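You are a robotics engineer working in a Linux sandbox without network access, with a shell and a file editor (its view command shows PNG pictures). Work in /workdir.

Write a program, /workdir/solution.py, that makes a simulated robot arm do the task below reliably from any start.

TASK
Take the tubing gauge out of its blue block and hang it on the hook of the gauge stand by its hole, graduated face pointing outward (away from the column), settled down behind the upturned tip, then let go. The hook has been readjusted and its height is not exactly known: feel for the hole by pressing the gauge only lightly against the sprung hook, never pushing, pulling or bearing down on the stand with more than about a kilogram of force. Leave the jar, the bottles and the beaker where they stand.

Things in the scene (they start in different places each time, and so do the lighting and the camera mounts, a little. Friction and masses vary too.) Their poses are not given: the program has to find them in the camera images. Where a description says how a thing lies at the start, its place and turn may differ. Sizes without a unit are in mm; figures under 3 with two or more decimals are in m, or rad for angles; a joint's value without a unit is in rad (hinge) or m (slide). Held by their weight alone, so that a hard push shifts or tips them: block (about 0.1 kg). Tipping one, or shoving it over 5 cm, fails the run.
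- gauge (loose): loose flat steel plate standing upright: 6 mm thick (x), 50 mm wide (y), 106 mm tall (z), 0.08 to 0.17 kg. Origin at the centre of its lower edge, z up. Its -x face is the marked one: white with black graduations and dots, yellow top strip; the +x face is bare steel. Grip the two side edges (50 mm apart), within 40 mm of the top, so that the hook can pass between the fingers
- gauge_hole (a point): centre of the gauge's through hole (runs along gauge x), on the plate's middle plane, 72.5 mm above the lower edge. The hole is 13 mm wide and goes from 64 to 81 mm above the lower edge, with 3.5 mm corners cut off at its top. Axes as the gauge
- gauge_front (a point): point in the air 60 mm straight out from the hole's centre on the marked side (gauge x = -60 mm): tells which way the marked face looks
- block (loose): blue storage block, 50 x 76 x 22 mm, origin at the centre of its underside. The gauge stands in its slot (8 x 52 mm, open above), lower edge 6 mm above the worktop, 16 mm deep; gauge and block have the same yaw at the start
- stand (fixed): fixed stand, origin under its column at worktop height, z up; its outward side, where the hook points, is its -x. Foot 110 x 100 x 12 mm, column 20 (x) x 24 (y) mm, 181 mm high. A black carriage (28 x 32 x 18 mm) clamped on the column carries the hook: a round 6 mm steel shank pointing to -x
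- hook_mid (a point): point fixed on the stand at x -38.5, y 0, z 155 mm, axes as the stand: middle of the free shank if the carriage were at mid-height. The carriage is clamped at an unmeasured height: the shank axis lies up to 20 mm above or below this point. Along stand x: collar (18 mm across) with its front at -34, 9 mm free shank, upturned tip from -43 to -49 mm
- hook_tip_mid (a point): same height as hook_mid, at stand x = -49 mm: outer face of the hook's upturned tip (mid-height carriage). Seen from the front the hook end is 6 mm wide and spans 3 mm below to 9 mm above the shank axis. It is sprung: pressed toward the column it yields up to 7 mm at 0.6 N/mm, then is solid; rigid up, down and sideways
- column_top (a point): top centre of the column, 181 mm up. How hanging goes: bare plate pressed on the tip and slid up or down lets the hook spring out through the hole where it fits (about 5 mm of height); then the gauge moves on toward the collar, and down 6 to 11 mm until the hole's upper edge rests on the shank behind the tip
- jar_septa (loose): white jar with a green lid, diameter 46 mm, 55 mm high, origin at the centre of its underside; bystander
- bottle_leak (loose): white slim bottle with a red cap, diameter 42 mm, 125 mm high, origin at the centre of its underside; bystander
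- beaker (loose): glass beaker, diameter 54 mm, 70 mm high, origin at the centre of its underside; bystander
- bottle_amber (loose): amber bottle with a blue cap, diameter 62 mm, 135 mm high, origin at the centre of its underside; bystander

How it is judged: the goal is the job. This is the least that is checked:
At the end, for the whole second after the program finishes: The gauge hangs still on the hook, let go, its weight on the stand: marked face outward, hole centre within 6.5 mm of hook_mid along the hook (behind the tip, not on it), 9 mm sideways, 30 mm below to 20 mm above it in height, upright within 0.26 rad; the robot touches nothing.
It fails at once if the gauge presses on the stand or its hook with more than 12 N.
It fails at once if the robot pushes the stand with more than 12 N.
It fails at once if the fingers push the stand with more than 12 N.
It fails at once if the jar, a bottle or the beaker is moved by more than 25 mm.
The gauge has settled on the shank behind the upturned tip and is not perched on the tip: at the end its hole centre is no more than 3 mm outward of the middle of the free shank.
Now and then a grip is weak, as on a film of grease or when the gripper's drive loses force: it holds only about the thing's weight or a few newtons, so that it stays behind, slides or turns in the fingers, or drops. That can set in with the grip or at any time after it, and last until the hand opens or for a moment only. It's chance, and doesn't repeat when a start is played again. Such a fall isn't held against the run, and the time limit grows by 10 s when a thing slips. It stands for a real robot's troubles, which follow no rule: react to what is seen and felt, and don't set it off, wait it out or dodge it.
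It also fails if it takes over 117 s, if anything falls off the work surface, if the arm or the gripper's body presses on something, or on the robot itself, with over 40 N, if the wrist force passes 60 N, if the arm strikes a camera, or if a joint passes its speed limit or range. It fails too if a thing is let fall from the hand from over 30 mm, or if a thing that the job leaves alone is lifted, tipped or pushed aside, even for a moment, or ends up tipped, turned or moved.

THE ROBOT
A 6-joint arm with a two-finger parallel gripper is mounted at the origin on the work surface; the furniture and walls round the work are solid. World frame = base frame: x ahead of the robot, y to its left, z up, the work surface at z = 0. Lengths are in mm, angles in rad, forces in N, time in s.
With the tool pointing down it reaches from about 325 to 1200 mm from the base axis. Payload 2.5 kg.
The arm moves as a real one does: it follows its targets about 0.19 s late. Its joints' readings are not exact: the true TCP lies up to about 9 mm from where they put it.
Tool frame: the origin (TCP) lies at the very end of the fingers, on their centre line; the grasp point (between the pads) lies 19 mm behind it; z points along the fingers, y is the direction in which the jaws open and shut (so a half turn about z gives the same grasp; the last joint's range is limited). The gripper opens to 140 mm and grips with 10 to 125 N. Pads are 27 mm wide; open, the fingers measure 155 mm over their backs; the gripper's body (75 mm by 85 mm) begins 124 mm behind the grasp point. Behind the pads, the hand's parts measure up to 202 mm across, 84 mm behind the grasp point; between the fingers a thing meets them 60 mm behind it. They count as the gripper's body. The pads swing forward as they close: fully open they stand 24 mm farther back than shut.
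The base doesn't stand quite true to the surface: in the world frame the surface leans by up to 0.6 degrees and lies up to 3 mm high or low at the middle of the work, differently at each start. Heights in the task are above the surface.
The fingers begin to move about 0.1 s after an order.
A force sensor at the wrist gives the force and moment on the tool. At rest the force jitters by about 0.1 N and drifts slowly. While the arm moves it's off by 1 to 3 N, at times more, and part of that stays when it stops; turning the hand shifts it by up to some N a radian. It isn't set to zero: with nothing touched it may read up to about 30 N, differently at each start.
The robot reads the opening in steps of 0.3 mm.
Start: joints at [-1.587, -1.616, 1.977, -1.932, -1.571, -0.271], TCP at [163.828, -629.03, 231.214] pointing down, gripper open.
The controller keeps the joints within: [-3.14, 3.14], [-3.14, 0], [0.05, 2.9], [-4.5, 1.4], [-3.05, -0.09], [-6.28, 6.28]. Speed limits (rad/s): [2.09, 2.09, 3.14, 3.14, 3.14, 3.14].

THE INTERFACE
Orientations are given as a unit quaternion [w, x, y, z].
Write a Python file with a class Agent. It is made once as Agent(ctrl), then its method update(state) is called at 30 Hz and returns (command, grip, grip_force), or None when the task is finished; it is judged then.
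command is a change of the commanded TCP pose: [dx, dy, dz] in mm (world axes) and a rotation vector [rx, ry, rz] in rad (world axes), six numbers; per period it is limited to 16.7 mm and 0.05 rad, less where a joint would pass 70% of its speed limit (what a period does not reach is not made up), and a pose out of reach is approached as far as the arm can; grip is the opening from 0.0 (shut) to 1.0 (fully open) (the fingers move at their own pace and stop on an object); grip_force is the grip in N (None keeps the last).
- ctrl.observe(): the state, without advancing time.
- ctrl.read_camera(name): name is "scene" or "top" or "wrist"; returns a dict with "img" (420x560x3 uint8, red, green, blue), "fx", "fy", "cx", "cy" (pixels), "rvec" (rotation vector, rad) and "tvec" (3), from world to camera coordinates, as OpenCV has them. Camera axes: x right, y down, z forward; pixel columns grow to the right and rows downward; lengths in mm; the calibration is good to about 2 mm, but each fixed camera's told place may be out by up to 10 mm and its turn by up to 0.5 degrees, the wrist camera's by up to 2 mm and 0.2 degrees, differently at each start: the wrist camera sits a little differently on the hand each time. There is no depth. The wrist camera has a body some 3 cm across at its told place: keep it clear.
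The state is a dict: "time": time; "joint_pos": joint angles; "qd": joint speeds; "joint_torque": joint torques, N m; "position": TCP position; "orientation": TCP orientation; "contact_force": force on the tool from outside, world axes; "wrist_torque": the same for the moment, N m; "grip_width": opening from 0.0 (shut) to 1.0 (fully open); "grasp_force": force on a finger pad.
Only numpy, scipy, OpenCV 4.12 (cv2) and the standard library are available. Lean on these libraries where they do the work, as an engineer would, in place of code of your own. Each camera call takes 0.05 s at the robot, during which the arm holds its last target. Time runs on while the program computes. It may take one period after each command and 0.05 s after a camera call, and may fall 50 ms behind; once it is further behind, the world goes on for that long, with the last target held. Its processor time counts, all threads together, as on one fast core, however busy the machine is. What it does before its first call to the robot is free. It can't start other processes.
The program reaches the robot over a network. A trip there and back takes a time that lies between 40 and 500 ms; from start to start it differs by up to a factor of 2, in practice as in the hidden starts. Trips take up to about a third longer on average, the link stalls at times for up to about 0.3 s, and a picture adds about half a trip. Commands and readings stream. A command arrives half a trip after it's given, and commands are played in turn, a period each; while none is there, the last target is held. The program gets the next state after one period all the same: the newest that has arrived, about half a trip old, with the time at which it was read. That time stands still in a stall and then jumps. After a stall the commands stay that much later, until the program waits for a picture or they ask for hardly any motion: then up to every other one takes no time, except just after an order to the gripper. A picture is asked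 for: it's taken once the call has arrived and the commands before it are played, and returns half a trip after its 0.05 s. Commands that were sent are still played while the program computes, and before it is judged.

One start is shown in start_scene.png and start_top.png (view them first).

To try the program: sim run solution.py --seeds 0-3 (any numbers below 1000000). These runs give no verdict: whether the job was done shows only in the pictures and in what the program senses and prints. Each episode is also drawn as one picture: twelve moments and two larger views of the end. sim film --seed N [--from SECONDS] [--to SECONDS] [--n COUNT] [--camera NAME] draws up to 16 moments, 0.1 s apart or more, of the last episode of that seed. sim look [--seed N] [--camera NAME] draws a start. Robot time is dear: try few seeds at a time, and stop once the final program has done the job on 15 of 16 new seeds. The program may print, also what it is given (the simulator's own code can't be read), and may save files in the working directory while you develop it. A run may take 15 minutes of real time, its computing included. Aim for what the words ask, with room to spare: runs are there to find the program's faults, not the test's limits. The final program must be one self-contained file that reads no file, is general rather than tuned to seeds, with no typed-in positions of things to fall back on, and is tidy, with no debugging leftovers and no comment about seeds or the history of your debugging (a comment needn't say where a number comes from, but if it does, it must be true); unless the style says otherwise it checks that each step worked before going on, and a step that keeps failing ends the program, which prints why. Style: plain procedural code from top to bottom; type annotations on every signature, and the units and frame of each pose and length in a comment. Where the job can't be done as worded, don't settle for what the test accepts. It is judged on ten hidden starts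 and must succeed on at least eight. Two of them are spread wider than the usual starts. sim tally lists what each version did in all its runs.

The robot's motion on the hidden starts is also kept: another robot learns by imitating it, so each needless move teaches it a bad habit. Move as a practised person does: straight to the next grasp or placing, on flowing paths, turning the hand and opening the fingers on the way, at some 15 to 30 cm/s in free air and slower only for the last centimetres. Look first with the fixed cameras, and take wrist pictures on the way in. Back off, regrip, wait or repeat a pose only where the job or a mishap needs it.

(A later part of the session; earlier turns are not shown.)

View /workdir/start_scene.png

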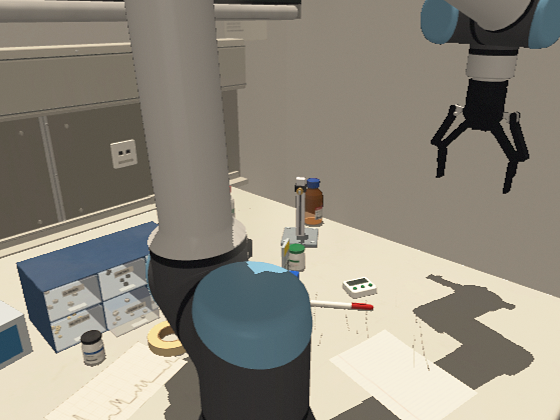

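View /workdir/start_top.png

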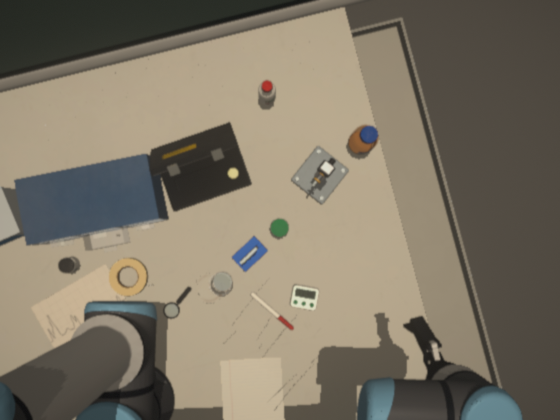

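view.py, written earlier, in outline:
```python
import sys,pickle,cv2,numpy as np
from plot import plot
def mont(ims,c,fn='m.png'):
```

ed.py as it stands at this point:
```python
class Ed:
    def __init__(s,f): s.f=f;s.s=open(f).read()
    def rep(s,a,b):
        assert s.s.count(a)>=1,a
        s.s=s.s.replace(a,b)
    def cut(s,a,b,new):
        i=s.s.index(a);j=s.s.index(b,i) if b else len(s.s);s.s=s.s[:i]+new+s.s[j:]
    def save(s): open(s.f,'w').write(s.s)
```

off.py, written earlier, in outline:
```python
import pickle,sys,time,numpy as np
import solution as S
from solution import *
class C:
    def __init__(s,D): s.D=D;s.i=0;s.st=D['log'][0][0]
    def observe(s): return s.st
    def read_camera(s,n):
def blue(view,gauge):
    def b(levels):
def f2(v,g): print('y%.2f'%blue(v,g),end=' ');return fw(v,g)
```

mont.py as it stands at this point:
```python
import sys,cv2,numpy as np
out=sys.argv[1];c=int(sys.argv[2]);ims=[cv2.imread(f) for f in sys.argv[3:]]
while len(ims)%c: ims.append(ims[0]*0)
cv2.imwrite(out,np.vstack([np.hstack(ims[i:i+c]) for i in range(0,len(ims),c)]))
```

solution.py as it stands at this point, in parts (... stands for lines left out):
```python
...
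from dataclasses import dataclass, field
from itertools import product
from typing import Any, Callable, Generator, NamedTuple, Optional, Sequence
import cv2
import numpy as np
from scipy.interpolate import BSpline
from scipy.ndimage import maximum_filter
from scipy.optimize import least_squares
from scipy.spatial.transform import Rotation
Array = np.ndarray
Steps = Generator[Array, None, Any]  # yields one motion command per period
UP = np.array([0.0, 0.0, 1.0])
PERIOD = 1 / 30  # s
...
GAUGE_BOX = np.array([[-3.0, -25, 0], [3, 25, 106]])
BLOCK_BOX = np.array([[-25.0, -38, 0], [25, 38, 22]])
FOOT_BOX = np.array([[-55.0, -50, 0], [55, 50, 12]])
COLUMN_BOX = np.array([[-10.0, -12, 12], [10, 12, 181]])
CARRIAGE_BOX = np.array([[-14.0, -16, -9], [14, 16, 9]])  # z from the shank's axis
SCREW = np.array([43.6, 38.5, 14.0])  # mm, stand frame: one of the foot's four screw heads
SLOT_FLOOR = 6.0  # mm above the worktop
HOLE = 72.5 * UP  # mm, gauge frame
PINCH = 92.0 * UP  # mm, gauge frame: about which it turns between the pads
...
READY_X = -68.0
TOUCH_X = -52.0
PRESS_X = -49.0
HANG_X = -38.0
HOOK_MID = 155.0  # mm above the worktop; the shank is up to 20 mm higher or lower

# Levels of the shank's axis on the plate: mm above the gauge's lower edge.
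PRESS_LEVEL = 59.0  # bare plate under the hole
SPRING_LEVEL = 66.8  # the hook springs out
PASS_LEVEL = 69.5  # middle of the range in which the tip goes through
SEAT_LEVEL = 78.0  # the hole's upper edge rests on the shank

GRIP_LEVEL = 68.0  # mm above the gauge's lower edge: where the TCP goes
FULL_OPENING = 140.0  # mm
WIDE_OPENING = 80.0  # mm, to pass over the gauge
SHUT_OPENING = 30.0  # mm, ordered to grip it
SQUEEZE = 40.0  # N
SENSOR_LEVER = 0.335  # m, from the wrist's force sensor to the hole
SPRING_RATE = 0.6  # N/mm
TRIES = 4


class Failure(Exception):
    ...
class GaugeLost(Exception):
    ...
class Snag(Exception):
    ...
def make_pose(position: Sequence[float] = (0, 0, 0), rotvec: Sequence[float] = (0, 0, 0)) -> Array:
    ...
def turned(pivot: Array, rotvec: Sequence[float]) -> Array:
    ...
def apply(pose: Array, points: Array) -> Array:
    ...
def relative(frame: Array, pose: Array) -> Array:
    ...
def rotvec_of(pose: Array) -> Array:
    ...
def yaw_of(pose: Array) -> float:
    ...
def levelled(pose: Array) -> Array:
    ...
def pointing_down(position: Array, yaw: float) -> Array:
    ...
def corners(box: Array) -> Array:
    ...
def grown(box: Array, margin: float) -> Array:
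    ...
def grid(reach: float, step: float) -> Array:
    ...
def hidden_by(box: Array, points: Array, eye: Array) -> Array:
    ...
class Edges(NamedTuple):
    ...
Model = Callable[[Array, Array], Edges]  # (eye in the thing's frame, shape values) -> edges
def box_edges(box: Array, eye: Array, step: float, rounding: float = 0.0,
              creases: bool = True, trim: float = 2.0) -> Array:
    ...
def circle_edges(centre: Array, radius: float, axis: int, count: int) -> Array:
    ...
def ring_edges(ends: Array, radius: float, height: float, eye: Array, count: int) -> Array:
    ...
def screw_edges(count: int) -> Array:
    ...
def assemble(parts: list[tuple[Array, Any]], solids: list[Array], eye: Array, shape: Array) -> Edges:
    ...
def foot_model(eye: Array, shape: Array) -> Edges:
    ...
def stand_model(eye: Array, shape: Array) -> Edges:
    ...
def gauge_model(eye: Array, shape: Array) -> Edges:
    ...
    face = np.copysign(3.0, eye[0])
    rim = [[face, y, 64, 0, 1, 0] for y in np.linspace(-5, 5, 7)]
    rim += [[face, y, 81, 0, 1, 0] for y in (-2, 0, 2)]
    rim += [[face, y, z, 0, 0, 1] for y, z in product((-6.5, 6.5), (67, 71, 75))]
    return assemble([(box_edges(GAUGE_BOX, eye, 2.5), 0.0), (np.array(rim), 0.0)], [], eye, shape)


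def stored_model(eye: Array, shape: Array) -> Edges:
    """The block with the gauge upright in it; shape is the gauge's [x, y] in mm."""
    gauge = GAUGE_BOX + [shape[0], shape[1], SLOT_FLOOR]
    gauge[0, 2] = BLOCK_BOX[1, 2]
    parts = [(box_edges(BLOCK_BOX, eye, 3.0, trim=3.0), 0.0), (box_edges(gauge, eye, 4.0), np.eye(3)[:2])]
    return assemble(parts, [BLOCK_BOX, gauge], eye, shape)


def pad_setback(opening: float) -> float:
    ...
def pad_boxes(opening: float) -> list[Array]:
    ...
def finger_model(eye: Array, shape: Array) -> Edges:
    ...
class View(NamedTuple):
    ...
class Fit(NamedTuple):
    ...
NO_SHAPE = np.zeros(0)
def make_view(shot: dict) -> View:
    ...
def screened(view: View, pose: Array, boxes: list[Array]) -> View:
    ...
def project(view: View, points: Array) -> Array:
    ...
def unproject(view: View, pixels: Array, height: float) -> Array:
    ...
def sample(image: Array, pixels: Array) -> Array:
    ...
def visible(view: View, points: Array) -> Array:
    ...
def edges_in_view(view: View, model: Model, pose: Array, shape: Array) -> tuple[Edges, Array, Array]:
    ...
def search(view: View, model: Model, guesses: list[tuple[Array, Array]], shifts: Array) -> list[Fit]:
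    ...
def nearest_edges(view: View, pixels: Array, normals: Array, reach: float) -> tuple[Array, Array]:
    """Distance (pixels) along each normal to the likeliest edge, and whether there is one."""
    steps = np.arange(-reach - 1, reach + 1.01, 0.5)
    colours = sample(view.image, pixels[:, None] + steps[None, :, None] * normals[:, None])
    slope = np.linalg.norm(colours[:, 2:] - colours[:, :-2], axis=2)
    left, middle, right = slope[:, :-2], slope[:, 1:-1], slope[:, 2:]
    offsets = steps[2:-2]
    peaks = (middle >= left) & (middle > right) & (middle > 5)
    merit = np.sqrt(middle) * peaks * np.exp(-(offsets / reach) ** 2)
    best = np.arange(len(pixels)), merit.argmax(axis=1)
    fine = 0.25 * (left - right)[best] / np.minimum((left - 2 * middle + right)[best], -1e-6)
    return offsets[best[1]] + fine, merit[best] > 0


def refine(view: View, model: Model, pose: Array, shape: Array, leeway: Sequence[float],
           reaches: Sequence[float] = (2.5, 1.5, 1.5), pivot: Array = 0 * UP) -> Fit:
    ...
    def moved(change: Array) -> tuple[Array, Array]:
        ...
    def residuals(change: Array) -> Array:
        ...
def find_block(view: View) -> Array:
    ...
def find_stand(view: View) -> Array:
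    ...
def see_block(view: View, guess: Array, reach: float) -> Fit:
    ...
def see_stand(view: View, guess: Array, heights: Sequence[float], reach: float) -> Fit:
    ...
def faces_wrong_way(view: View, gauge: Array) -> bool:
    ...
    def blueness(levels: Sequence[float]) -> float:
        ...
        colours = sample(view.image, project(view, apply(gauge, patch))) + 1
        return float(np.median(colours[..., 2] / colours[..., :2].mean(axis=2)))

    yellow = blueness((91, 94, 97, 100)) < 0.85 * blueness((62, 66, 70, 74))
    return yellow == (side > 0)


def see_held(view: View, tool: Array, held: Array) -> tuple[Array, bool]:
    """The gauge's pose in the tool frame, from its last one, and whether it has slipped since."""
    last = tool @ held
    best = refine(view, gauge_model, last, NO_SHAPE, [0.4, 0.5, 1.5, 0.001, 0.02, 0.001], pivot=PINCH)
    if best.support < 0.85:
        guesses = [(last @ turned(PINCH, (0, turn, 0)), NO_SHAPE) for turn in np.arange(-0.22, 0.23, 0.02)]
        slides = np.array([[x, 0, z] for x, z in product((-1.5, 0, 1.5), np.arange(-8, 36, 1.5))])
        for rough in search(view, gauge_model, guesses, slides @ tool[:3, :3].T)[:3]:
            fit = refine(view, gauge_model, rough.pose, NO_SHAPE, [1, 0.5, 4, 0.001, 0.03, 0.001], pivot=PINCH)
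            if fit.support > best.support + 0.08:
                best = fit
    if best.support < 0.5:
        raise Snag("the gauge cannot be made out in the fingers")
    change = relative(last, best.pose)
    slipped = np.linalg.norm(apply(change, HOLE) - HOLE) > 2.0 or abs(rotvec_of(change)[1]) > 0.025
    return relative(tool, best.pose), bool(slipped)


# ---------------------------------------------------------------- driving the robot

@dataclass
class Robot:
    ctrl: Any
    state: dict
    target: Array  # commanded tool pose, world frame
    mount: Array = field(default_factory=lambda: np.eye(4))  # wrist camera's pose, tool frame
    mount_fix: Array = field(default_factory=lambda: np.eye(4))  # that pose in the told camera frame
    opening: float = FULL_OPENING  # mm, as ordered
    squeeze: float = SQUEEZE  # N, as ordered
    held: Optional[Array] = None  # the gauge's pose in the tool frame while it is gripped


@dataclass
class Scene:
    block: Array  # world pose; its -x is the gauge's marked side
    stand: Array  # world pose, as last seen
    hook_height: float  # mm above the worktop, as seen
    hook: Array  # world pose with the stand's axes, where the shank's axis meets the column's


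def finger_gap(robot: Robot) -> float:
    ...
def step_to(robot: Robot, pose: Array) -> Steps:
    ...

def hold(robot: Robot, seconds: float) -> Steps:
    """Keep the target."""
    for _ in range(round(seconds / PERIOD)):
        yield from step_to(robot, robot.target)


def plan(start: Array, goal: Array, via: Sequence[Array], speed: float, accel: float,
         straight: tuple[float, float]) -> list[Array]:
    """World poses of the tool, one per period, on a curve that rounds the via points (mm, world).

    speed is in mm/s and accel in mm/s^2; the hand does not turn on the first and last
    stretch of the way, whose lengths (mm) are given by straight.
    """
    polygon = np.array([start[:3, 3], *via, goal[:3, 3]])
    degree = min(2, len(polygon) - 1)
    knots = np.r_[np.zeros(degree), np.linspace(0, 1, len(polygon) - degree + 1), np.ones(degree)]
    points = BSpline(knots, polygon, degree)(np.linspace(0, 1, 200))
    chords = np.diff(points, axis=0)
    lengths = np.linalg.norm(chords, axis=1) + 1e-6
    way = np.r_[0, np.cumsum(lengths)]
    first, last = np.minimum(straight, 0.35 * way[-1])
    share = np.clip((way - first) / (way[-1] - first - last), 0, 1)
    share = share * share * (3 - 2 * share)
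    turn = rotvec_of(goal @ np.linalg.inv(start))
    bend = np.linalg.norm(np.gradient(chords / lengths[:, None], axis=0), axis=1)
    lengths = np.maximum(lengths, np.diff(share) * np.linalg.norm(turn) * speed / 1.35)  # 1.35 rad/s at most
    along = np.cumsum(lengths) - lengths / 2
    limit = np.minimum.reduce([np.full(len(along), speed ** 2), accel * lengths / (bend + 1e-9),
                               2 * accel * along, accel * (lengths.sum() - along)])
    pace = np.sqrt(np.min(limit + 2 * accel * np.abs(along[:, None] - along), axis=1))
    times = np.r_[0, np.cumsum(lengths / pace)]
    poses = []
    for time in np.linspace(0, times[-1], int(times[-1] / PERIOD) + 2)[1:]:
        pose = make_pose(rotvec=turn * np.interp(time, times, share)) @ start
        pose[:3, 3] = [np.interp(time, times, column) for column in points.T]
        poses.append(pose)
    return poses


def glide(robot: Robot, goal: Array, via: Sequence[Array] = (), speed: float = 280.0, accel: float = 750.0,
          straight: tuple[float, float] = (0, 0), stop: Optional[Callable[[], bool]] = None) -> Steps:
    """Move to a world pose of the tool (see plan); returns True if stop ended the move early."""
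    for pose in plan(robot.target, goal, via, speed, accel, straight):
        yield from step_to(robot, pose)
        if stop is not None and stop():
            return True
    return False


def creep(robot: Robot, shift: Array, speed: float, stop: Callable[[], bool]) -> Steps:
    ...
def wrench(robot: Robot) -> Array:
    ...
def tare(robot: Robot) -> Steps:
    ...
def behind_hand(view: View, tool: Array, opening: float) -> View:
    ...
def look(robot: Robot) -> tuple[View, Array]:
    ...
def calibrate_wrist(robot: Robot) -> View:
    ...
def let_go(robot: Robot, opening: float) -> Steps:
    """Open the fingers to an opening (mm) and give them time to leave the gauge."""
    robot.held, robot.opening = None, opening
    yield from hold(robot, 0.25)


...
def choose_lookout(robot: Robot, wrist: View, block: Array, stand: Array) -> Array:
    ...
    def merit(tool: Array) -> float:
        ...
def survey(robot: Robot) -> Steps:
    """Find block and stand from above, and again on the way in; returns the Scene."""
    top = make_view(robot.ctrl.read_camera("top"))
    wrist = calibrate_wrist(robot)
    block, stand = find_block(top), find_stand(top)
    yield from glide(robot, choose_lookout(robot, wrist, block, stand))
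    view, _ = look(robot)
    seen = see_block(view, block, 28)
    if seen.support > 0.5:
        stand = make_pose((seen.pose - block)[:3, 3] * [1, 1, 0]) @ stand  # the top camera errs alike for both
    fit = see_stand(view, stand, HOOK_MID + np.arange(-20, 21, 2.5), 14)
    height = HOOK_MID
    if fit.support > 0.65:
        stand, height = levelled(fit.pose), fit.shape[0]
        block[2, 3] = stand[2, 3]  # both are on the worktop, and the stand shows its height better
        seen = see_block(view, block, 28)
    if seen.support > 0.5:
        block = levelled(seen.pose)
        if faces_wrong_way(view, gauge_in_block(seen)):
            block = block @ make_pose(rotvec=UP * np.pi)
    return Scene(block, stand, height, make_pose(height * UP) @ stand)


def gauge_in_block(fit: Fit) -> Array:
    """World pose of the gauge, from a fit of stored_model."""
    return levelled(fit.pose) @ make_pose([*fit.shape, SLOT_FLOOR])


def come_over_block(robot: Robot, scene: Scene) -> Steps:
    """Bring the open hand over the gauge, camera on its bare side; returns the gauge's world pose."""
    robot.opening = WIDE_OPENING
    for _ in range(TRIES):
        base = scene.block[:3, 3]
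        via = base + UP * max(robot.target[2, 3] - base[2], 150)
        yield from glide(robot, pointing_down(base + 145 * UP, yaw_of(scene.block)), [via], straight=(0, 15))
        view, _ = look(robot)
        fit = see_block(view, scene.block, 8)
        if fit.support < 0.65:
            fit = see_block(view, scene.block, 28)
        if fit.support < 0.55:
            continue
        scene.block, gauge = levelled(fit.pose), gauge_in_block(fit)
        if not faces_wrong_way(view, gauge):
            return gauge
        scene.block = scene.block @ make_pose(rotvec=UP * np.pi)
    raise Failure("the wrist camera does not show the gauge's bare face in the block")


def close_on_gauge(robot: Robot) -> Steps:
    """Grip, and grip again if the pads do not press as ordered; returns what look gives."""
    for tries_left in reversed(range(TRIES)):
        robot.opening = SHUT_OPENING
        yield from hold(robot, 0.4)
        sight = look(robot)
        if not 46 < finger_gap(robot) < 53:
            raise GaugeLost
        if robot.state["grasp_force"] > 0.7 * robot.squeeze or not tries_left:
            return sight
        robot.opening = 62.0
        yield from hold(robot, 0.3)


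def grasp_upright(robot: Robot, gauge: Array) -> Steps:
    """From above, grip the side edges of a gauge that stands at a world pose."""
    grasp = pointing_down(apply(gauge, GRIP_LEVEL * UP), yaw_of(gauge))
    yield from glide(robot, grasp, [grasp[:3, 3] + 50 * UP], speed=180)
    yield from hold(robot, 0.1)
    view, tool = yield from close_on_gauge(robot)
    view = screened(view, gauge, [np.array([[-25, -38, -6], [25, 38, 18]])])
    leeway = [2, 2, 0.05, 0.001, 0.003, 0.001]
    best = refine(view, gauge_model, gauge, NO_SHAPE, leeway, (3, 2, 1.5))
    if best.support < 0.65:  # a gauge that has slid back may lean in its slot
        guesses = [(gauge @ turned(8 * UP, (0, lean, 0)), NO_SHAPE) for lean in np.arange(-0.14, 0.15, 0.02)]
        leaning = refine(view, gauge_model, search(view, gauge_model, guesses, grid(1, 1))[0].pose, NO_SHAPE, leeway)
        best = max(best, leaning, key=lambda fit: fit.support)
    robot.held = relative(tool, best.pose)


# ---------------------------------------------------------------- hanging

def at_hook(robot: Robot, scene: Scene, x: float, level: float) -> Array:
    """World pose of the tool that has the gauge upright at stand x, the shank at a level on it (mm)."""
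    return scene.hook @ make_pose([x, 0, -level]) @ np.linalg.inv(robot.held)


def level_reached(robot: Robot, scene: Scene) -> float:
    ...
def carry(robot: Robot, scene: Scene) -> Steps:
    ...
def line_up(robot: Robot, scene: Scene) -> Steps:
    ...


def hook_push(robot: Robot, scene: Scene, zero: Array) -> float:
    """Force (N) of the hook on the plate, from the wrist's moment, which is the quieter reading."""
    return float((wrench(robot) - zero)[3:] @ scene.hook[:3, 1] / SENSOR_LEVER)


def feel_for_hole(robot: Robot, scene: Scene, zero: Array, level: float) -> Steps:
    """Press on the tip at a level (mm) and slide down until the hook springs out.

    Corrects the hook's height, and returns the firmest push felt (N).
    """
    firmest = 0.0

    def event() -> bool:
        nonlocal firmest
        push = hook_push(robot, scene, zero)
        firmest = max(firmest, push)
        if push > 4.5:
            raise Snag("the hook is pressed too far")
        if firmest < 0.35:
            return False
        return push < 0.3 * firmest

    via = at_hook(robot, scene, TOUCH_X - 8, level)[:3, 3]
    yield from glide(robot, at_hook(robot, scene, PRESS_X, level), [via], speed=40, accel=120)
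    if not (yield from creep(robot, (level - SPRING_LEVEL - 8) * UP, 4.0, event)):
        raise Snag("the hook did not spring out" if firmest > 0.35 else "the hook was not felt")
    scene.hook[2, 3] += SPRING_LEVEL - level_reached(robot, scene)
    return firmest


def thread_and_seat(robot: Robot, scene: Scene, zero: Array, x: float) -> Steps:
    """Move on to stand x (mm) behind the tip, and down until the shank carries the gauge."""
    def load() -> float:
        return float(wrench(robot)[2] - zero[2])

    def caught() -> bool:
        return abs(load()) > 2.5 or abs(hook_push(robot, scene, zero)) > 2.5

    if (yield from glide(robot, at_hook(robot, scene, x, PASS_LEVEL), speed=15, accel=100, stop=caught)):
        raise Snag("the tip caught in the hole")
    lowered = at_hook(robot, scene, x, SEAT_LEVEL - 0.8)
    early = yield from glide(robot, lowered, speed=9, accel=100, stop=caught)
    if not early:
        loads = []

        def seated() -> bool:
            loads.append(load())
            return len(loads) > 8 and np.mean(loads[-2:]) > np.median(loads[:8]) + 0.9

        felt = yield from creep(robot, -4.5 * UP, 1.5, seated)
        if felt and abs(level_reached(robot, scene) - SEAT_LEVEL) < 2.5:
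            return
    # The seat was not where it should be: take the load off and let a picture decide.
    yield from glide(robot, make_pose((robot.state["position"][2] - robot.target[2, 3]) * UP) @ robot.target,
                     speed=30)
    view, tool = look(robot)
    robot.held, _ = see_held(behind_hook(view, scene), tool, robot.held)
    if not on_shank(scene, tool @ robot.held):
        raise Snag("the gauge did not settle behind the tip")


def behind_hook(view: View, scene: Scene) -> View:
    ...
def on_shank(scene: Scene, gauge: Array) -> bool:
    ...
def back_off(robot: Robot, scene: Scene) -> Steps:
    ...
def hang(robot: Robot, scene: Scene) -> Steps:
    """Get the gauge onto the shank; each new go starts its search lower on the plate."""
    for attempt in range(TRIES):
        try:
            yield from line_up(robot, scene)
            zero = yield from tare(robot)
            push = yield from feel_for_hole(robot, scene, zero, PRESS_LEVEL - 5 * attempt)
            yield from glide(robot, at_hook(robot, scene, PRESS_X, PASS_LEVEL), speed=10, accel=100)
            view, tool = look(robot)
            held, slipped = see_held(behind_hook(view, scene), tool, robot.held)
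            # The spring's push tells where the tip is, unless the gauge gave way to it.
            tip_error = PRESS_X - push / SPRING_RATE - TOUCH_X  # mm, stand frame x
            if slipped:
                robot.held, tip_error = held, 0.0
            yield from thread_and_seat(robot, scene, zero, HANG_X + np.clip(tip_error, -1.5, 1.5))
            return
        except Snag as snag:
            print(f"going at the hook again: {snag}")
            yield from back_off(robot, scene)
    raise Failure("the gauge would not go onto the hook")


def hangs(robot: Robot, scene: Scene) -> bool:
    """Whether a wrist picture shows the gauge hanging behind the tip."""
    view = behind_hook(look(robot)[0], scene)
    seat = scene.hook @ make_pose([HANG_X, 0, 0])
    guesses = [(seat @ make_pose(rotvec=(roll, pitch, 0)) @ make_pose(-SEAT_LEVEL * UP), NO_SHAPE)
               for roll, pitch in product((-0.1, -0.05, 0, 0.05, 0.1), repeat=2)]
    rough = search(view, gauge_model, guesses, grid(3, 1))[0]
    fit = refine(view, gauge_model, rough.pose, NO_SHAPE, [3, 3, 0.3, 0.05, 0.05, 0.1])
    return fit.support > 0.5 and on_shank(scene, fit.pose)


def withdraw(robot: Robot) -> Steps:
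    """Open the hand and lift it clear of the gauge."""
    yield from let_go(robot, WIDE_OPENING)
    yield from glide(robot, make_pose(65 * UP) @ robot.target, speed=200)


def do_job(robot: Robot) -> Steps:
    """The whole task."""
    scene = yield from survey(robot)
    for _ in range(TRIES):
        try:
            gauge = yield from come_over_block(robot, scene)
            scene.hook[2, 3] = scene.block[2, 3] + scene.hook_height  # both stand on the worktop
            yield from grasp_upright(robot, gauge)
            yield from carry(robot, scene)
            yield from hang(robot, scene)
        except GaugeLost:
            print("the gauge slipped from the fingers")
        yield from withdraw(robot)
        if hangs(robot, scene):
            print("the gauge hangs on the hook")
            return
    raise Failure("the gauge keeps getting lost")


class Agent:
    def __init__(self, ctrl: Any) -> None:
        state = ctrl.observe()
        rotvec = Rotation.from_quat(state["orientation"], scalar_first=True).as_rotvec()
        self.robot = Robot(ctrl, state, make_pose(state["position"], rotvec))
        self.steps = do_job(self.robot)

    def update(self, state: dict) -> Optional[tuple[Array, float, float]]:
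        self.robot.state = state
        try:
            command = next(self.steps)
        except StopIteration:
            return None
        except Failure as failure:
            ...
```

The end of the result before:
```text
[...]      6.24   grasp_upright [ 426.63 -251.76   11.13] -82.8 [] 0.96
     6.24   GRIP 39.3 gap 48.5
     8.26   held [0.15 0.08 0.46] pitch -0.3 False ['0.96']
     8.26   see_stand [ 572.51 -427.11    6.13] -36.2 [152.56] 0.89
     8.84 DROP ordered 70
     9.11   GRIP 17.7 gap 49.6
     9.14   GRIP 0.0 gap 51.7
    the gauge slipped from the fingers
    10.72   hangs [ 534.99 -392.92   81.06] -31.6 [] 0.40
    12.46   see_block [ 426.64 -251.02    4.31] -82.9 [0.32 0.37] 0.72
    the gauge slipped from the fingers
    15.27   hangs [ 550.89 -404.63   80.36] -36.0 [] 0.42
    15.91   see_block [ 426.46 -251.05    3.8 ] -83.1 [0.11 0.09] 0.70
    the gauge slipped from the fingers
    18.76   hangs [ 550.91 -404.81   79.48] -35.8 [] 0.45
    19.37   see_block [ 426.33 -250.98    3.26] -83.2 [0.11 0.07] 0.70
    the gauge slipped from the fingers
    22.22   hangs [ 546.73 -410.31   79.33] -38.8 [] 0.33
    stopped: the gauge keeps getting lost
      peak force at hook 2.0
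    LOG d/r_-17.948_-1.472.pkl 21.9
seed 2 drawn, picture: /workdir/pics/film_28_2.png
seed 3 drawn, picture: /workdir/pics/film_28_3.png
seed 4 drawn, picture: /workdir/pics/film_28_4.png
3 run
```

```bash
cd /workdir; python3 -c "
from view import *
ims=[]
for s in (2,3,4):
    D=pickle.load(open(f'd/x{s}.pkl','rb'));ims+=[D['shots'][i][1]['img'][...,::-1] for i in (6,7)]
    ims.append(cv2.resize(cv2.imread(f'pics/film_28_{s}.png')[675:,600:],(560,420)))
mont(ims,3)"
```

View /workdir/m.png

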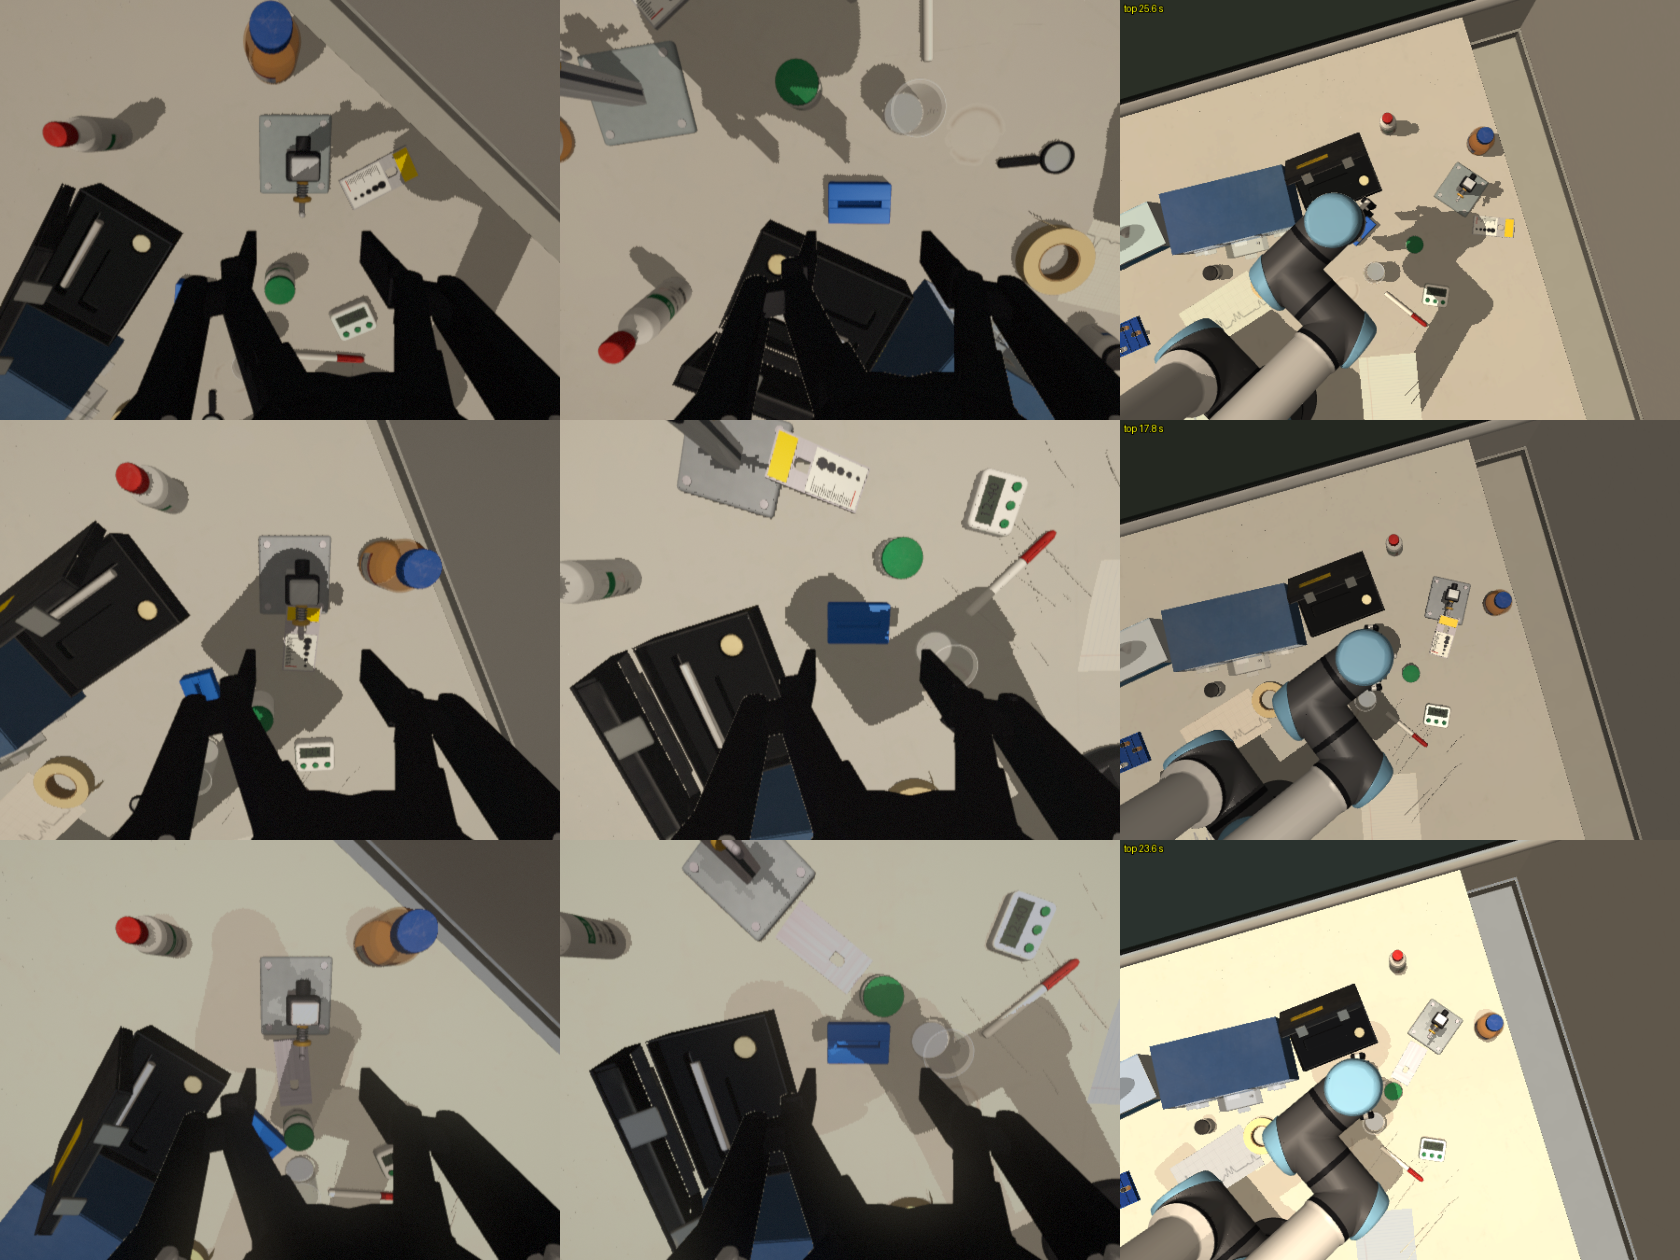

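```bash
cd /workdir; python3 - <<'E'
from ed import Ed
e=Ed('part_a.py')
e.rep('''SPRING_LEVEL = 66.8  # the hook springs out
''','''SPRING_LEVEL = 66.8  # a firmly pressed hook springs out
''')
e.rep('''SHUT_OPENING = 30.0''','''NARROW_OPENING = 62.0  # mm, just clear of its edges
SHUT_OPENING = 30.0''')
e.rep("TRIES = 4\n","FAINT_PUSH = 0.22  # N, the least that counts as touching the hook\nTRIES = 4\n")
e.rep('''def stored_model''','''def face_model(eye: Array, shape: Array) -> Edges:
    """A sparse outline of the gauge's bare face, for wide searches; no shape values."""
    rows = [[3, y, z, 0, 0, 1] for y, z in product((-25, 25), np.linspace(3, 103, 12))]
    rows += [[3, y, z, 0, 1, 0] for y, z in product(np.linspace(-22, 22, 8), (0, 106))]
    return assemble([(np.array(rows), 0.0)], [], eye, shape)


def stored_model''')
e.rep("(middle > 5)","(middle > 4)")
e.rep('''def see_held(''','''def see_upright(view: View, guess: Array, reach: float) -> Fit:
    """A standing gauge within reach (mm) of a guessed world pose; it may lean, as in its slot."""
    leeway = [2, 2, 0.05, 0.001, 0.003, 0.001]
    fits = []
    for leans in ([0.0], np.arange(-0.14, 0.15, 0.02)):
        guesses = [(guess @ turned(8 * UP, (0, lean, 0)), NO_SHAPE) for lean in leans]
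        rough = search(view, gauge_model, guesses, grid(reach, 1))[0]
        fits.append(refine(view, gauge_model, rough.pose, NO_SHAPE, leeway))
    return fits[1] if fits[1].support > fits[0].support + 0.15 else fits[0]


def see_lying(view: View, middle: Array, reach: float) -> Fit:
    """A gauge lying with its middle within reach (mm) of a world point, either way up."""
    centre = GAUGE_BOX.mean(axis=0)
    flat = make_pose(rotvec=(0, -np.pi / 2, 0)) @ make_pose(-centre)  # bare face up
    guesses = [(make_pose(middle, UP * yaw) @ flat, NO_SHAPE) for yaw in np.radians(np.arange(0, 180, 4))]
    fits = []
    for rough in search(view._replace(screens=()), face_model, guesses, grid(reach, 2.5))[:6]:
        for end in (0, np.pi):
            pose = rough.pose @ turned(centre, (end, 0, 0))
            fit = refine(view, gauge_model, pose, NO_SHAPE, [3, 4, 4, 0.1, 0.06, 0.03], (4, 2.5, 1.5, 1.5), centre)
            marked_up = fit.pose @ make_pose(rotvec=UP * np.pi)
            if not faces_wrong_way(view, marked_up):
                fit = Fit(marked_up, NO_SHAPE, fit.support + 0.1)  # the yellow strip marks the top end
            fits.append(fit)
    return max(fits, key=lambda fit: fit.support)


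def see_held(''')
e.save()

e=Ed('part_b.py')
e.rep('''def plan(start: Array, goal: Array, via: Sequence[Array], speed: float, accel: float,
         straight: tuple[float, float]) -> list[Array]:
    """World poses of the tool, one per period, on a curve that rounds the via points (mm, world).

    speed is in mm/s and accel in mm/s^2; the hand does not turn on the first and last
    stretch of the way, whose lengths (mm) are given by straight.
    """
    polygon = np.array([start[:3, 3], *via, goal[:3, 3]])
''','''def turn_towards(robot: Robot, goal: Array) -> Array:
    """Rotation vector (rad, world) to a tool pose: the short way, if the last joint's range allows."""
    turn = rotvec_of(goal @ np.linalg.inv(robot.target))
    joints = robot.state["joint_pos"]
    swing = np.arctan2(goal[1, 3], goal[0, 3]) - np.arctan2(*robot.state["position"][1::-1])
    if abs(joints[5] + swing - turn[2]) > 5.9 and abs(turn[2]) > 0.5:
        turn *= 1 - 2 * np.pi / np.linalg.norm(turn)
    return turn


def plan(start: Array, way_points: Sequence[Array], turn: Array, speed: float, accel: float,
         straight: tuple[float, float]) -> list[Array]:
    """World poses of the tool, one per period, on a curve that rounds the way points (mm, world).

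    speed is in mm/s and accel in mm/s^2. The hand makes its turn (rad, world) on the way,
    but not on the first and last stretch, whose lengths (mm) are given by straight.
    """
    polygon = np.array([start[:3, 3], *way_points])
''')
e.rep("    turn = rotvec_of(goal @ np.linalg.inv(start))\n","")
e.rep("np.linalg.norm(turn) * speed / 1.35)  # 1.35 rad/s at most","np.linalg.norm(turn) * 200)  # a radian counts as 200 mm")
e.rep("    for pose in plan(robot.target, goal, via, speed, accel, straight):","    for pose in plan(robot.target, [*via, goal[:3, 3]], turn_towards(robot, goal), speed, accel, straight):")
e.rep('''    robot.held, robot.opening = None, opening
''','''    robot.held, robot.opening, robot.squeeze = None, opening, SQUEEZE
''')
e.cut("def come_over_block","def close_on_gauge",'''def come_over(robot: Robot, base: Array) -> Steps:
    """Bring the open hand over a gauge standing at a world pose; returns the wrist view from there."""
    robot.opening = WIDE_OPENING
    over = pointing_down(base[:3, 3] + 140 * UP, yaw_of(base))
    via = over[:3, 3] + UP * max(robot.target[2, 3] - over[2, 3], 5)
    yield from glide(robot, over, [via], straight=(0, 15))
    return look(robot)[0]


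def above_block(view: View, gauge: Array) -> View:
    """The view with the block in the way of a gauge that stands in it at a world pose."""
    return screened(view, gauge, [BLOCK_BOX + [[0, 0, -SLOT_FLOOR], [0, 0, 2 - SLOT_FLOOR]]])


def find_in_block(robot: Robot, scene: Scene) -> Steps:
    """Come over the block, camera on the gauge's bare side; returns its world pose, None if it is gone."""
    for _ in range(TRIES):
        view = yield from come_over(robot, scene.block @ make_pose(SLOT_FLOOR * UP))
        fit = see_block(view, scene.block, 8)
        if fit.support < 0.65:
            fit = max(fit, see_block(view, scene.block, 28), key=lambda fit: fit.support)
        gauge = gauge_in_block(fit)
        standing = see_upright(above_block(view, gauge), gauge, 1)
        if fit.support < 0.45 or standing.support < 0.5:
            return None
        scene.block = levelled(fit.pose)
        if not faces_wrong_way(view, standing.pose):
            return gauge
        scene.block = scene.block @ make_pose(rotvec=UP * np.pi)
    raise Failure("the gauge's bare face cannot be told from its marked one")


''')
e.rep("robot.opening = 62.0","robot.opening = NARROW_OPENING")
e.cut("    view = screened(view, gauge, [np.array([[-25, -38, -6]","# ---------------------------------------------------------------- hanging",'''    robot.held = relative(tool, see_upright(above_block(view, gauge), gauge, 2).pose)


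# ---------------------------------------------------------------- getting a fallen gauge back

def touch_down(robot: Robot, depth: float, lift: float) -> Steps:
    """Sink by up to depth (mm) until something is felt, then stay lift (mm) above that place."""
    yield from hold(robot, 0.6)
    zero = yield from tare(robot)
    if not (yield from creep(robot, -depth * UP, 4.0, lambda: wrench(robot)[2] - zero[2] > 2.5)):
        raise Failure("the worktop is not felt where it should be")
    rise = robot.state["position"][2] + lift - robot.target[2, 3]
    yield from glide(robot, make_pose(rise * UP) @ robot.target, speed=30)


def find_fallen(robot: Robot, scene: Scene, place: Array) -> Steps:
    """Look down on the worktop round a world point (mm); returns the lying gauge's world pose."""
    robot.opening = FULL_OPENING
    yaw = yaw_of(robot.target)
    for offset in ([-50, 0, 0], [-130, 0, 0], [-50, 130, 0], [-50, -130, 0]):  # mm, along and across yaw
        spot = apply(make_pose([*place[:2], scene.block[2, 3]], UP * yaw), np.array(offset, float))
        over = pointing_down(spot + 250 * UP, yaw)
        yield from glide(robot, over, [robot.target[:3, 3] * [1, 1, 0] + over[2, 3] * UP])
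        view, _ = look(robot)
        below = unproject(view, view.lens[None, 2:] - [0, 60], scene.block[2, 3] + 3)[0]
        fit = see_lying(view, below, 170)
        if fit.support > 0.7:
            return fit.pose
    raise Failure("the gauge has fallen and is not seen lying on the worktop")


def lying_grip(gauge: Array, level: float, lean: float, side: int) -> Array:
    """World pose of the tool astride a lying gauge at a level (mm), its tips as low as the underside.

    The hand leans (rad) towards the gauge's top end; side (1 or -1) picks the half turn.
    """
    normal = gauge[:3, 0] * np.sign(gauge[2, 0])
    along = -(normal * np.cos(lean) + gauge[:3, 2] * np.sin(lean))
    jaws = side * gauge[:3, 1]
    tips = apply(gauge, level * UP) + normal * (13.5 * abs(np.sin(lean)) - 3)
    pose = make_pose(tips + pad_setback(NARROW_OPENING) * along)
    pose[:3, :3] = np.c_[np.cross(jaws, along), jaws, along]
    return pose


def clearance(scene: Scene, tool: Array, gauge: Array) -> float:
    """Least room (mm) to stand and block, for the hand at a world pose and on its way in and out."""
    def filled(box: Array) -> Array:
        return np.array(list(product(*(np.linspace(*ends, int(np.ptp(ends) / 9) + 2) for ends in box.T))))

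    def distance(points: Array, box: Array) -> float:
        return float(np.linalg.norm(points - np.clip(points, *box), axis=1).min())

    head = np.array([[-49, -16, -9], [30, 16, 9]]) + scene.hook_height * UP  # mm, stand frame
    tall = apply(scene.stand, np.vstack([filled(COLUMN_BOX), filled(head)]))
    low = np.vstack([apply(scene.stand, filled(FOOT_BOX)), apply(scene.block, filled(BLOCK_BOX))])
    hand = [np.array([[-20, -80, -150], [20, 80, -60]]), np.array([[-45, -45, -330], [45, 45, -135]]),
            np.array([[40, -40, -245], [100, 20, -205]])]  # links, body, camera: mm, tool frame
    pads = pad_boxes(NARROW_OPENING)
    room = min(3 * distance(apply(np.linalg.inv(tool), low), pad) for pad in pads)
    for back in range(0, 220, 20):
        shift = -back * tool[:3, 2]
        local = apply(np.linalg.inv(tool), tall - shift)
        room = min(room, distance(apply(np.linalg.inv(gauge), tall - shift), GAUGE_BOX),
                   *(distance(local, box) for box in hand + pads))
    return room


def grasp_lying(robot: Robot, gauge: Array, grip: Array, back: float) -> Steps:
    """Come in along the fingers from back (mm) away, feel for the worktop, and grip a lying gauge."""
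    robot.opening = NARROW_OPENING
    hover = make_pose(8 * UP) @ grip
    yield from glide(robot, hover @ make_pose(-back * UP), speed=220)
    yield from glide(robot, hover, speed=150, accel=400)
    yield from touch_down(robot, 18, 2.0)
    robot.squeeze = 2 * SQUEEZE
    view, tool = yield from close_on_gauge(robot)
    felt = make_pose((tool[2, 3] - 1.5 - grip[2, 3]) * UP) @ gauge
    robot.held = relative(tool, felt)


def stand_fallen(robot: Robot, scene: Scene, place: Array) -> Steps:
    """Stand a gauge that fell near a world point (mm) on its edge again; returns its world pose.

    The hand cannot tilt a quarter turn among the things, so the gauge is first laid down in
    the open. There it is gripped with the hand leaning 45 degrees, and set up as that leans over.
    """
    gauge = yield from find_fallen(robot, scene, place)

    def merit(option: tuple[float, float, int]) -> float:
        grip = lying_grip(gauge, *option)
        turn = np.linalg.norm(rotvec_of(relative(robot.target, grip)))
        return min(clearance(scene, grip, gauge), 18) - 0.08 * abs(option[0] - 53) - 5 * abs(option[1]) - turn

    level, lean, side = max(product((53, 35, 71, 20, 86), (0, -0.25, 0.25, -0.5, 0.5), (1, -1)), key=merit)
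    grip = lying_grip(gauge, level, lean, side)
    if clearance(scene, grip, gauge) < 6:
        raise Failure("the gauge has fallen where the hand cannot get at it")
    yield from grasp_lying(robot, gauge, grip, 200)

    # Lay it across the line from the robot's base, so that the hand leans sideways both times.
    normal = UP * np.sign(gauge[2, 0])
    top_end = np.cross(UP, scene.clearing) / np.linalg.norm(scene.clearing[:2])
    top_end *= np.copysign(1, top_end @ gauge[:3, 2])
    gauge = make_pose(scene.clearing + (scene.block[2, 3] + 3) * UP - 53 * top_end)
    gauge[:3, :3] = np.c_[normal, np.cross(top_end, normal), top_end]
    hover = make_pose(12 * UP) @ gauge @ np.linalg.inv(robot.held)
    out = apply(robot.target, -230 * UP)
    yield from glide(robot, make_pose(out - robot.target[:3, 3]) @ robot.target, speed=200)
    yield from glide(robot, hover, [hover[:3, 3] * [1, 1, 0] + out[2] * UP], speed=250, straight=(40, 60))
    yield from touch_down(robot, 26, 0.5)
    gauge[2, 3] = (robot.target @ robot.held)[2, 3]
    yield from let_go(robot, NARROW_OPENING)
    yield from glide(robot, make_pose(40 * UP) @ robot.target, speed=150)
    yield from grasp_lying(robot, gauge, lying_grip(gauge, 72, np.pi / 4, side), 40)

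    lying = robot.target @ robot.held
    upright = make_pose(scene.clearing + (lying[2, 3] - 3) * UP)
    upright[:3, :3] = np.c_[-normal[2] * top_end, np.cross(UP, -normal[2] * top_end), UP]
    hover = make_pose(6 * UP) @ upright @ np.linalg.inv(robot.held)
    via = [robot.target[:3, 3] + 110 * UP, hover[:3, 3] + 50 * UP]
    yield from glide(robot, hover, via, speed=170, accel=400, straight=(25, 15))
    yield from touch_down(robot, 14, 0.2)
    upright = levelled(robot.target @ robot.held)
    yield from let_go(robot, WIDE_OPENING)
    yield from glide(robot, make_pose(65 * UP) @ robot.target, speed=200)
    fit = see_upright((yield from come_over(robot, upright)), upright, 6)
    if fit.support < 0.55:
        raise GaugeLost
    return levelled(fit.pose)


''')
e.rep('''meets the column's
''','''meets the column's
    clearing: Array  # mm, world, z = 0: open worktop by the arm's resting place
''')
e.rep("    return Scene(block, stand, height, make_pose(height * UP) @ stand)","    return Scene(block, stand, height, make_pose(height * UP) @ stand, 0.85 * rest * [1, 1, 0])")
e.rep('''    top = make_view(robot.ctrl.read_camera("top"))
''','''    rest = robot.target[:3, 3]  # mm, world
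    top = make_view(robot.ctrl.read_camera("top"))
''')
e.cut("def feel_for_hole","def thread_and_seat",'''def feel_for_hole(robot: Robot, scene: Scene, zero: Array, level: float) -> Steps:
    """Press on the tip at a level (mm) and slide down until the hook springs out.

    Corrects the hook's height by where it did. Returns the firmest push (N), 0 if none was felt.
    """
    pressed = at_hook(robot, scene, PRESS_X, level)
    firmest = 0.0

    def sprung_or_missed() -> bool:
        nonlocal firmest
        push = hook_push(robot, scene, zero)
        if push > 4.5 or wrench(robot)[2] - zero[2] > 3:
            raise Snag("the hook resists too much")
        if (pressed[:3, 3] - robot.state["position"]) @ scene.hook[:3, 0] > 2:
            return False  # this reading is still from the way in
        firmest = max(firmest, push)
        if firmest < FAINT_PUSH:
            return level_reached(robot, scene) > level + 1
        return push < max(0.3 * firmest, 0.5 * FAINT_PUSH)

    yield from glide(robot, pressed, [at_hook(robot, scene, TOUCH_X - 8, level)[:3, 3]], speed=40, accel=120)
    if not (yield from creep(robot, (level - SPRING_LEVEL - 9) * UP, 4.0, sprung_or_missed)):
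        raise Snag("the hook did not spring out")
    if firmest < FAINT_PUSH:
        return 0.0
    early = np.interp(firmest, (0.2, 0.65, 1.5), (1.3, 0.6, 0))  # mm: a light push ends on the rounded tip
    scene.hook[2, 3] += SPRING_LEVEL - early - level_reached(robot, scene)
    return firmest


def check_hold(robot: Robot, scene: Scene) -> tuple[Array, bool]:
    """At the hook, what see_held makes of a new wrist picture."""
    view, tool = look(robot)
    return see_held(behind_hook(view, scene), tool, robot.held)


''')
e.rep('''    yield from glide(robot, make_pose((robot.state["position"][2] - robot.target[2, 3]) * UP) @ robot.target,
                     speed=30)
    view, tool = look(robot)
    robot.held, _ = see_held(behind_hook(view, scene), tool, robot.held)
    if not on_shank(scene, tool @ robot.held):''','''    rise = robot.state["position"][2] - robot.target[2, 3]
    yield from glide(robot, make_pose(rise * UP) @ robot.target, speed=30)
    robot.held, _ = check_hold(robot, scene)
    if not on_shank(scene, robot.target @ robot.held):''')
e.rep('''            yield from glide(robot, at_hook(robot, scene, PRESS_X, PASS_LEVEL), speed=10, accel=100)
            view, tool = look(robot)
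            held, slipped = see_held(behind_hook(view, scene), tool, robot.held)
''','''            if push == 0:
                held, slipped = check_hold(robot, scene)
                if not slipped:
                    raise Snag("the hook was not felt")
                # The grip is too weak to press with: the hole's height has to be taken from sight.
                robot.held[2, 3] += apply(held, HOLE)[2] - apply(robot.held, HOLE)[2]
            yield from glide(robot, at_hook(robot, scene, PRESS_X, PASS_LEVEL), speed=10, accel=100)
            held, slipped = check_hold(robot, scene)
''')
e.rep("fit.support > 0.5 and on_shank","fit.support > 0.58 and on_shank")
e.cut("def withdraw","class Agent",'''def do_job(robot: Robot) -> Steps:
    """The whole task; a gauge that gets away is fetched again from where it went."""
    scene = yield from survey(robot)
    place = scene.block[:3, 3]  # mm, world: where the gauge was last known to be
    for _ in range(TRIES):
        try:
            gauge = None
            if np.linalg.norm((place - scene.block[:3, 3])[:2]) < 45:
                gauge = yield from find_in_block(robot, scene)
            if gauge is None:
                gauge = yield from stand_fallen(robot, scene, place)
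            scene.hook[2, 3] = scene.block[2, 3] + scene.hook_height  # block and stand share the worktop
            yield from grasp_upright(robot, gauge)
            yield from carry(robot, scene)
            yield from hang(robot, scene)
        except GaugeLost:
            print("the gauge got away from the fingers")
        place = robot.state["position"]
        yield from let_go(robot, WIDE_OPENING)
        if np.linalg.norm(apply(np.linalg.inv(scene.hook), place)[:2] - [HANG_X, 0]) < 20:
            yield from glide(robot, make_pose(65 * UP) @ robot.target, speed=200)
            if hangs(robot, scene):
                print("the gauge hangs on the hook")
                return
    raise Failure("the gauge keeps getting away")


''')
e.save()
w=Ed('wrap.txt');w.rep("('find_stand','see_held')","('find_stand','see_held','see_lying')");
w.rep("class _C:","""_sl=see_lying
def see_lying(view,m,r):
    n=len(_D['fits']);f=_sl(view,m,r);print(_t(),'  lying',apply(f.pose,53*UP),f.pose[:3,0],f.pose[:3,2],'%.2f'%f.support,[q[0][-4:] for q in _D['fits'][n:]]);del _D['fits'][n:]
    _D['fits'].append(('lying',len(_D['shots'])-1,project(view,edges_in_view(view,gauge_model,f.pose,NO_SHAPE)[1])));return f
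_td=touch_down
def touch_down(robot,d,l):
    z=robot.target[2,3];yield from _td(robot,d,l);print(_t(),'  touch after %.1f of %d'%(z-robot.target[2,3]+l,d),robot.state['joint_pos'])
class _C:""");w.save()
E
cat part_a.py part_b.py > solution.py
cat > off2.py <<'E'
from off import *
from view import mont,crop
ims=[]
for s,i in [(2,6),(3,6),(3,7),(4,6),(4,7)]:
    D=pickle.load(open(f'd/x{s}.pkl','rb'));c=C(D);r=Agent(c).robot;c.i=1;calibrate_wrist(r);c.i=i;v,t=look(r);t0=time.process_time()
    f=see_lying(v,unproject(v,v.lens[None,2:]-[0,60],5)[0],170);print(s,i,f.support,f.pose[:3,0],f.pose[:3,2],apply(f.pose,53*UP),time.process_time()-t0)
    ims.append(crop(D['shots'][i][1]['img'],project(v,edges_in_view(v,gauge_model,f.pose,NO_SHAPE)[1])))
mont(ims,5)
for k in [f's{i}' for i in range(1,22)]+['x2','x3','x4']:
    D=pickle.load(open(f'd/{k}.pkl','rb'));c=C(D);r=Agent(c).robot
    S.refine=rf;S.faces_wrong_way=fw;g=survey(r)
    try:
        while 1: next(g)
    except StopIteration as e: sc=e.value
    out=[]
    for i in ([3] if k[0]=='s' else [7,-1]):
        c.i=i;v,t=look(r);f=see_block(v,sc.block,8);ga=gauge_in_block(f);out+=[f.support,see_upright(above_block(v,ga),ga,1).support]
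        if k[0]=='s': v,t=look(r);u=see_upright(above_block(v,ga),ga,2);out+=[u.support,*relative(ga,u.pose)[:2,3],rotvec_of(relative(ga,u.pose))[1]]
    print(k,' '.join('%.2f'%o for o in out))
E
OMP_NUM_THREADS=1 python3 off2.py
```

View /workdir/m.png

```text
y0.01 y1.00 y0.01 y1.00 y1.00 y1.00 y0.01 y1.00 y1.00 y1.00 y1.01 y1.00 2 6 0.9942307692307693 [-0.1  0.1 -1. ] [-0.1 -1.  -0.1] [ 430.5 -567.6   -1.9] 1.866408345
y1.00 y1.00 y1.00 y1.00 y1.01 y0.98 y1.01 y0.98 y1.00 y0.99 y0.99 y1.00 3 6 0.725609756097561 [-0.  -0.2  1. ] [-0.2 -1.  -0.2] [ 583.2 -450.     0.7] 1.7227780290000005
y0.23 y1.00 y0.23 y1.00 y0.34 y1.00 y0.38 y1.00 y0.23 y1.00 y1.01 y1.00 3 7 0.9010752688172042 [ 0.1 -0.  -1. ] [ 1.  -0.3  0.1] [ 466.1 -433.9   -0.9] 1.9464092529999997
y1.01 y1.00 y1.00 y0.99 y1.00 y1.00 y1.00 y1.00 y1.00 y0.99 y1.00 y1.00 4 6 0.8048780487804879 [-0.  0.  1.] [-0.9  0.5 -0. ] [ 480.5 -357.1    8.9] 1.9207137979999995
y0.41 y1.00 y0.41 y0.99 y1.00 y1.00 y1.00 y1.00 y1.00 y1.00 y0.93 y1.04 4 7 0.7720430107526881 [-0.1  0.  -1. ] [-1.  -0.1  0. ] [ 411.9 -250.2   11.5] 1.8157416929999997
s1 0.88 0.92 0.86 0.22 -0.31 -0.00
s2 0.87 0.86 0.90 0.44 0.54 -0.00
s3 0.85 0.85 0.87 0.10 0.05 -0.00
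s4 0.88 0.91 0.99 0.23 -0.00 -0.00
s5 0.84 0.82 0.92 0.71 0.39 -0.00
s6 0.87 0.92 0.96 0.27 0.21 -0.00
s7 0.88 0.95 0.94 -1.24 -1.12 -0.00
s8 0.88 0.93 0.93 0.09 -0.49 -0.00
s9 0.83 0.83 0.93 -0.41 -0.71 -0.00
s10 0.86 0.87 0.89 -0.75 -0.66 -0.00
s11 0.79 0.78 0.70 -0.16 -0.08 -0.00
s12 0.83 0.78 0.75 0.37 0.31 -0.00
s13 0.91 0.92 0.77 0.16 0.34 -0.00
s14 0.90 0.92 0.90 -1.37 -0.92 -0.00
s15 0.84 0.85 0.72 0.52 0.13 -0.00
s16 0.99 0.90 0.90 -0.92 -0.45 -0.00
s17 0.89 0.92 0.85 -1.28 -1.31 -0.00
s18 0.90 0.95 0.85 -1.68 -1.45 -0.00
s19 0.87 0.92 0.90 -1.65 -0.90 -0.00
s20 0.86 0.82 0.81 0.00 -0.18 0.00
s21 0.87 0.91 0.96 -0.09 -0.14 -0.00
x2 0.66 0.59 0.68 0.55
x3 0.60 0.25 0.54 0.25
x4 0.72 0.34 0.71 0.37
```

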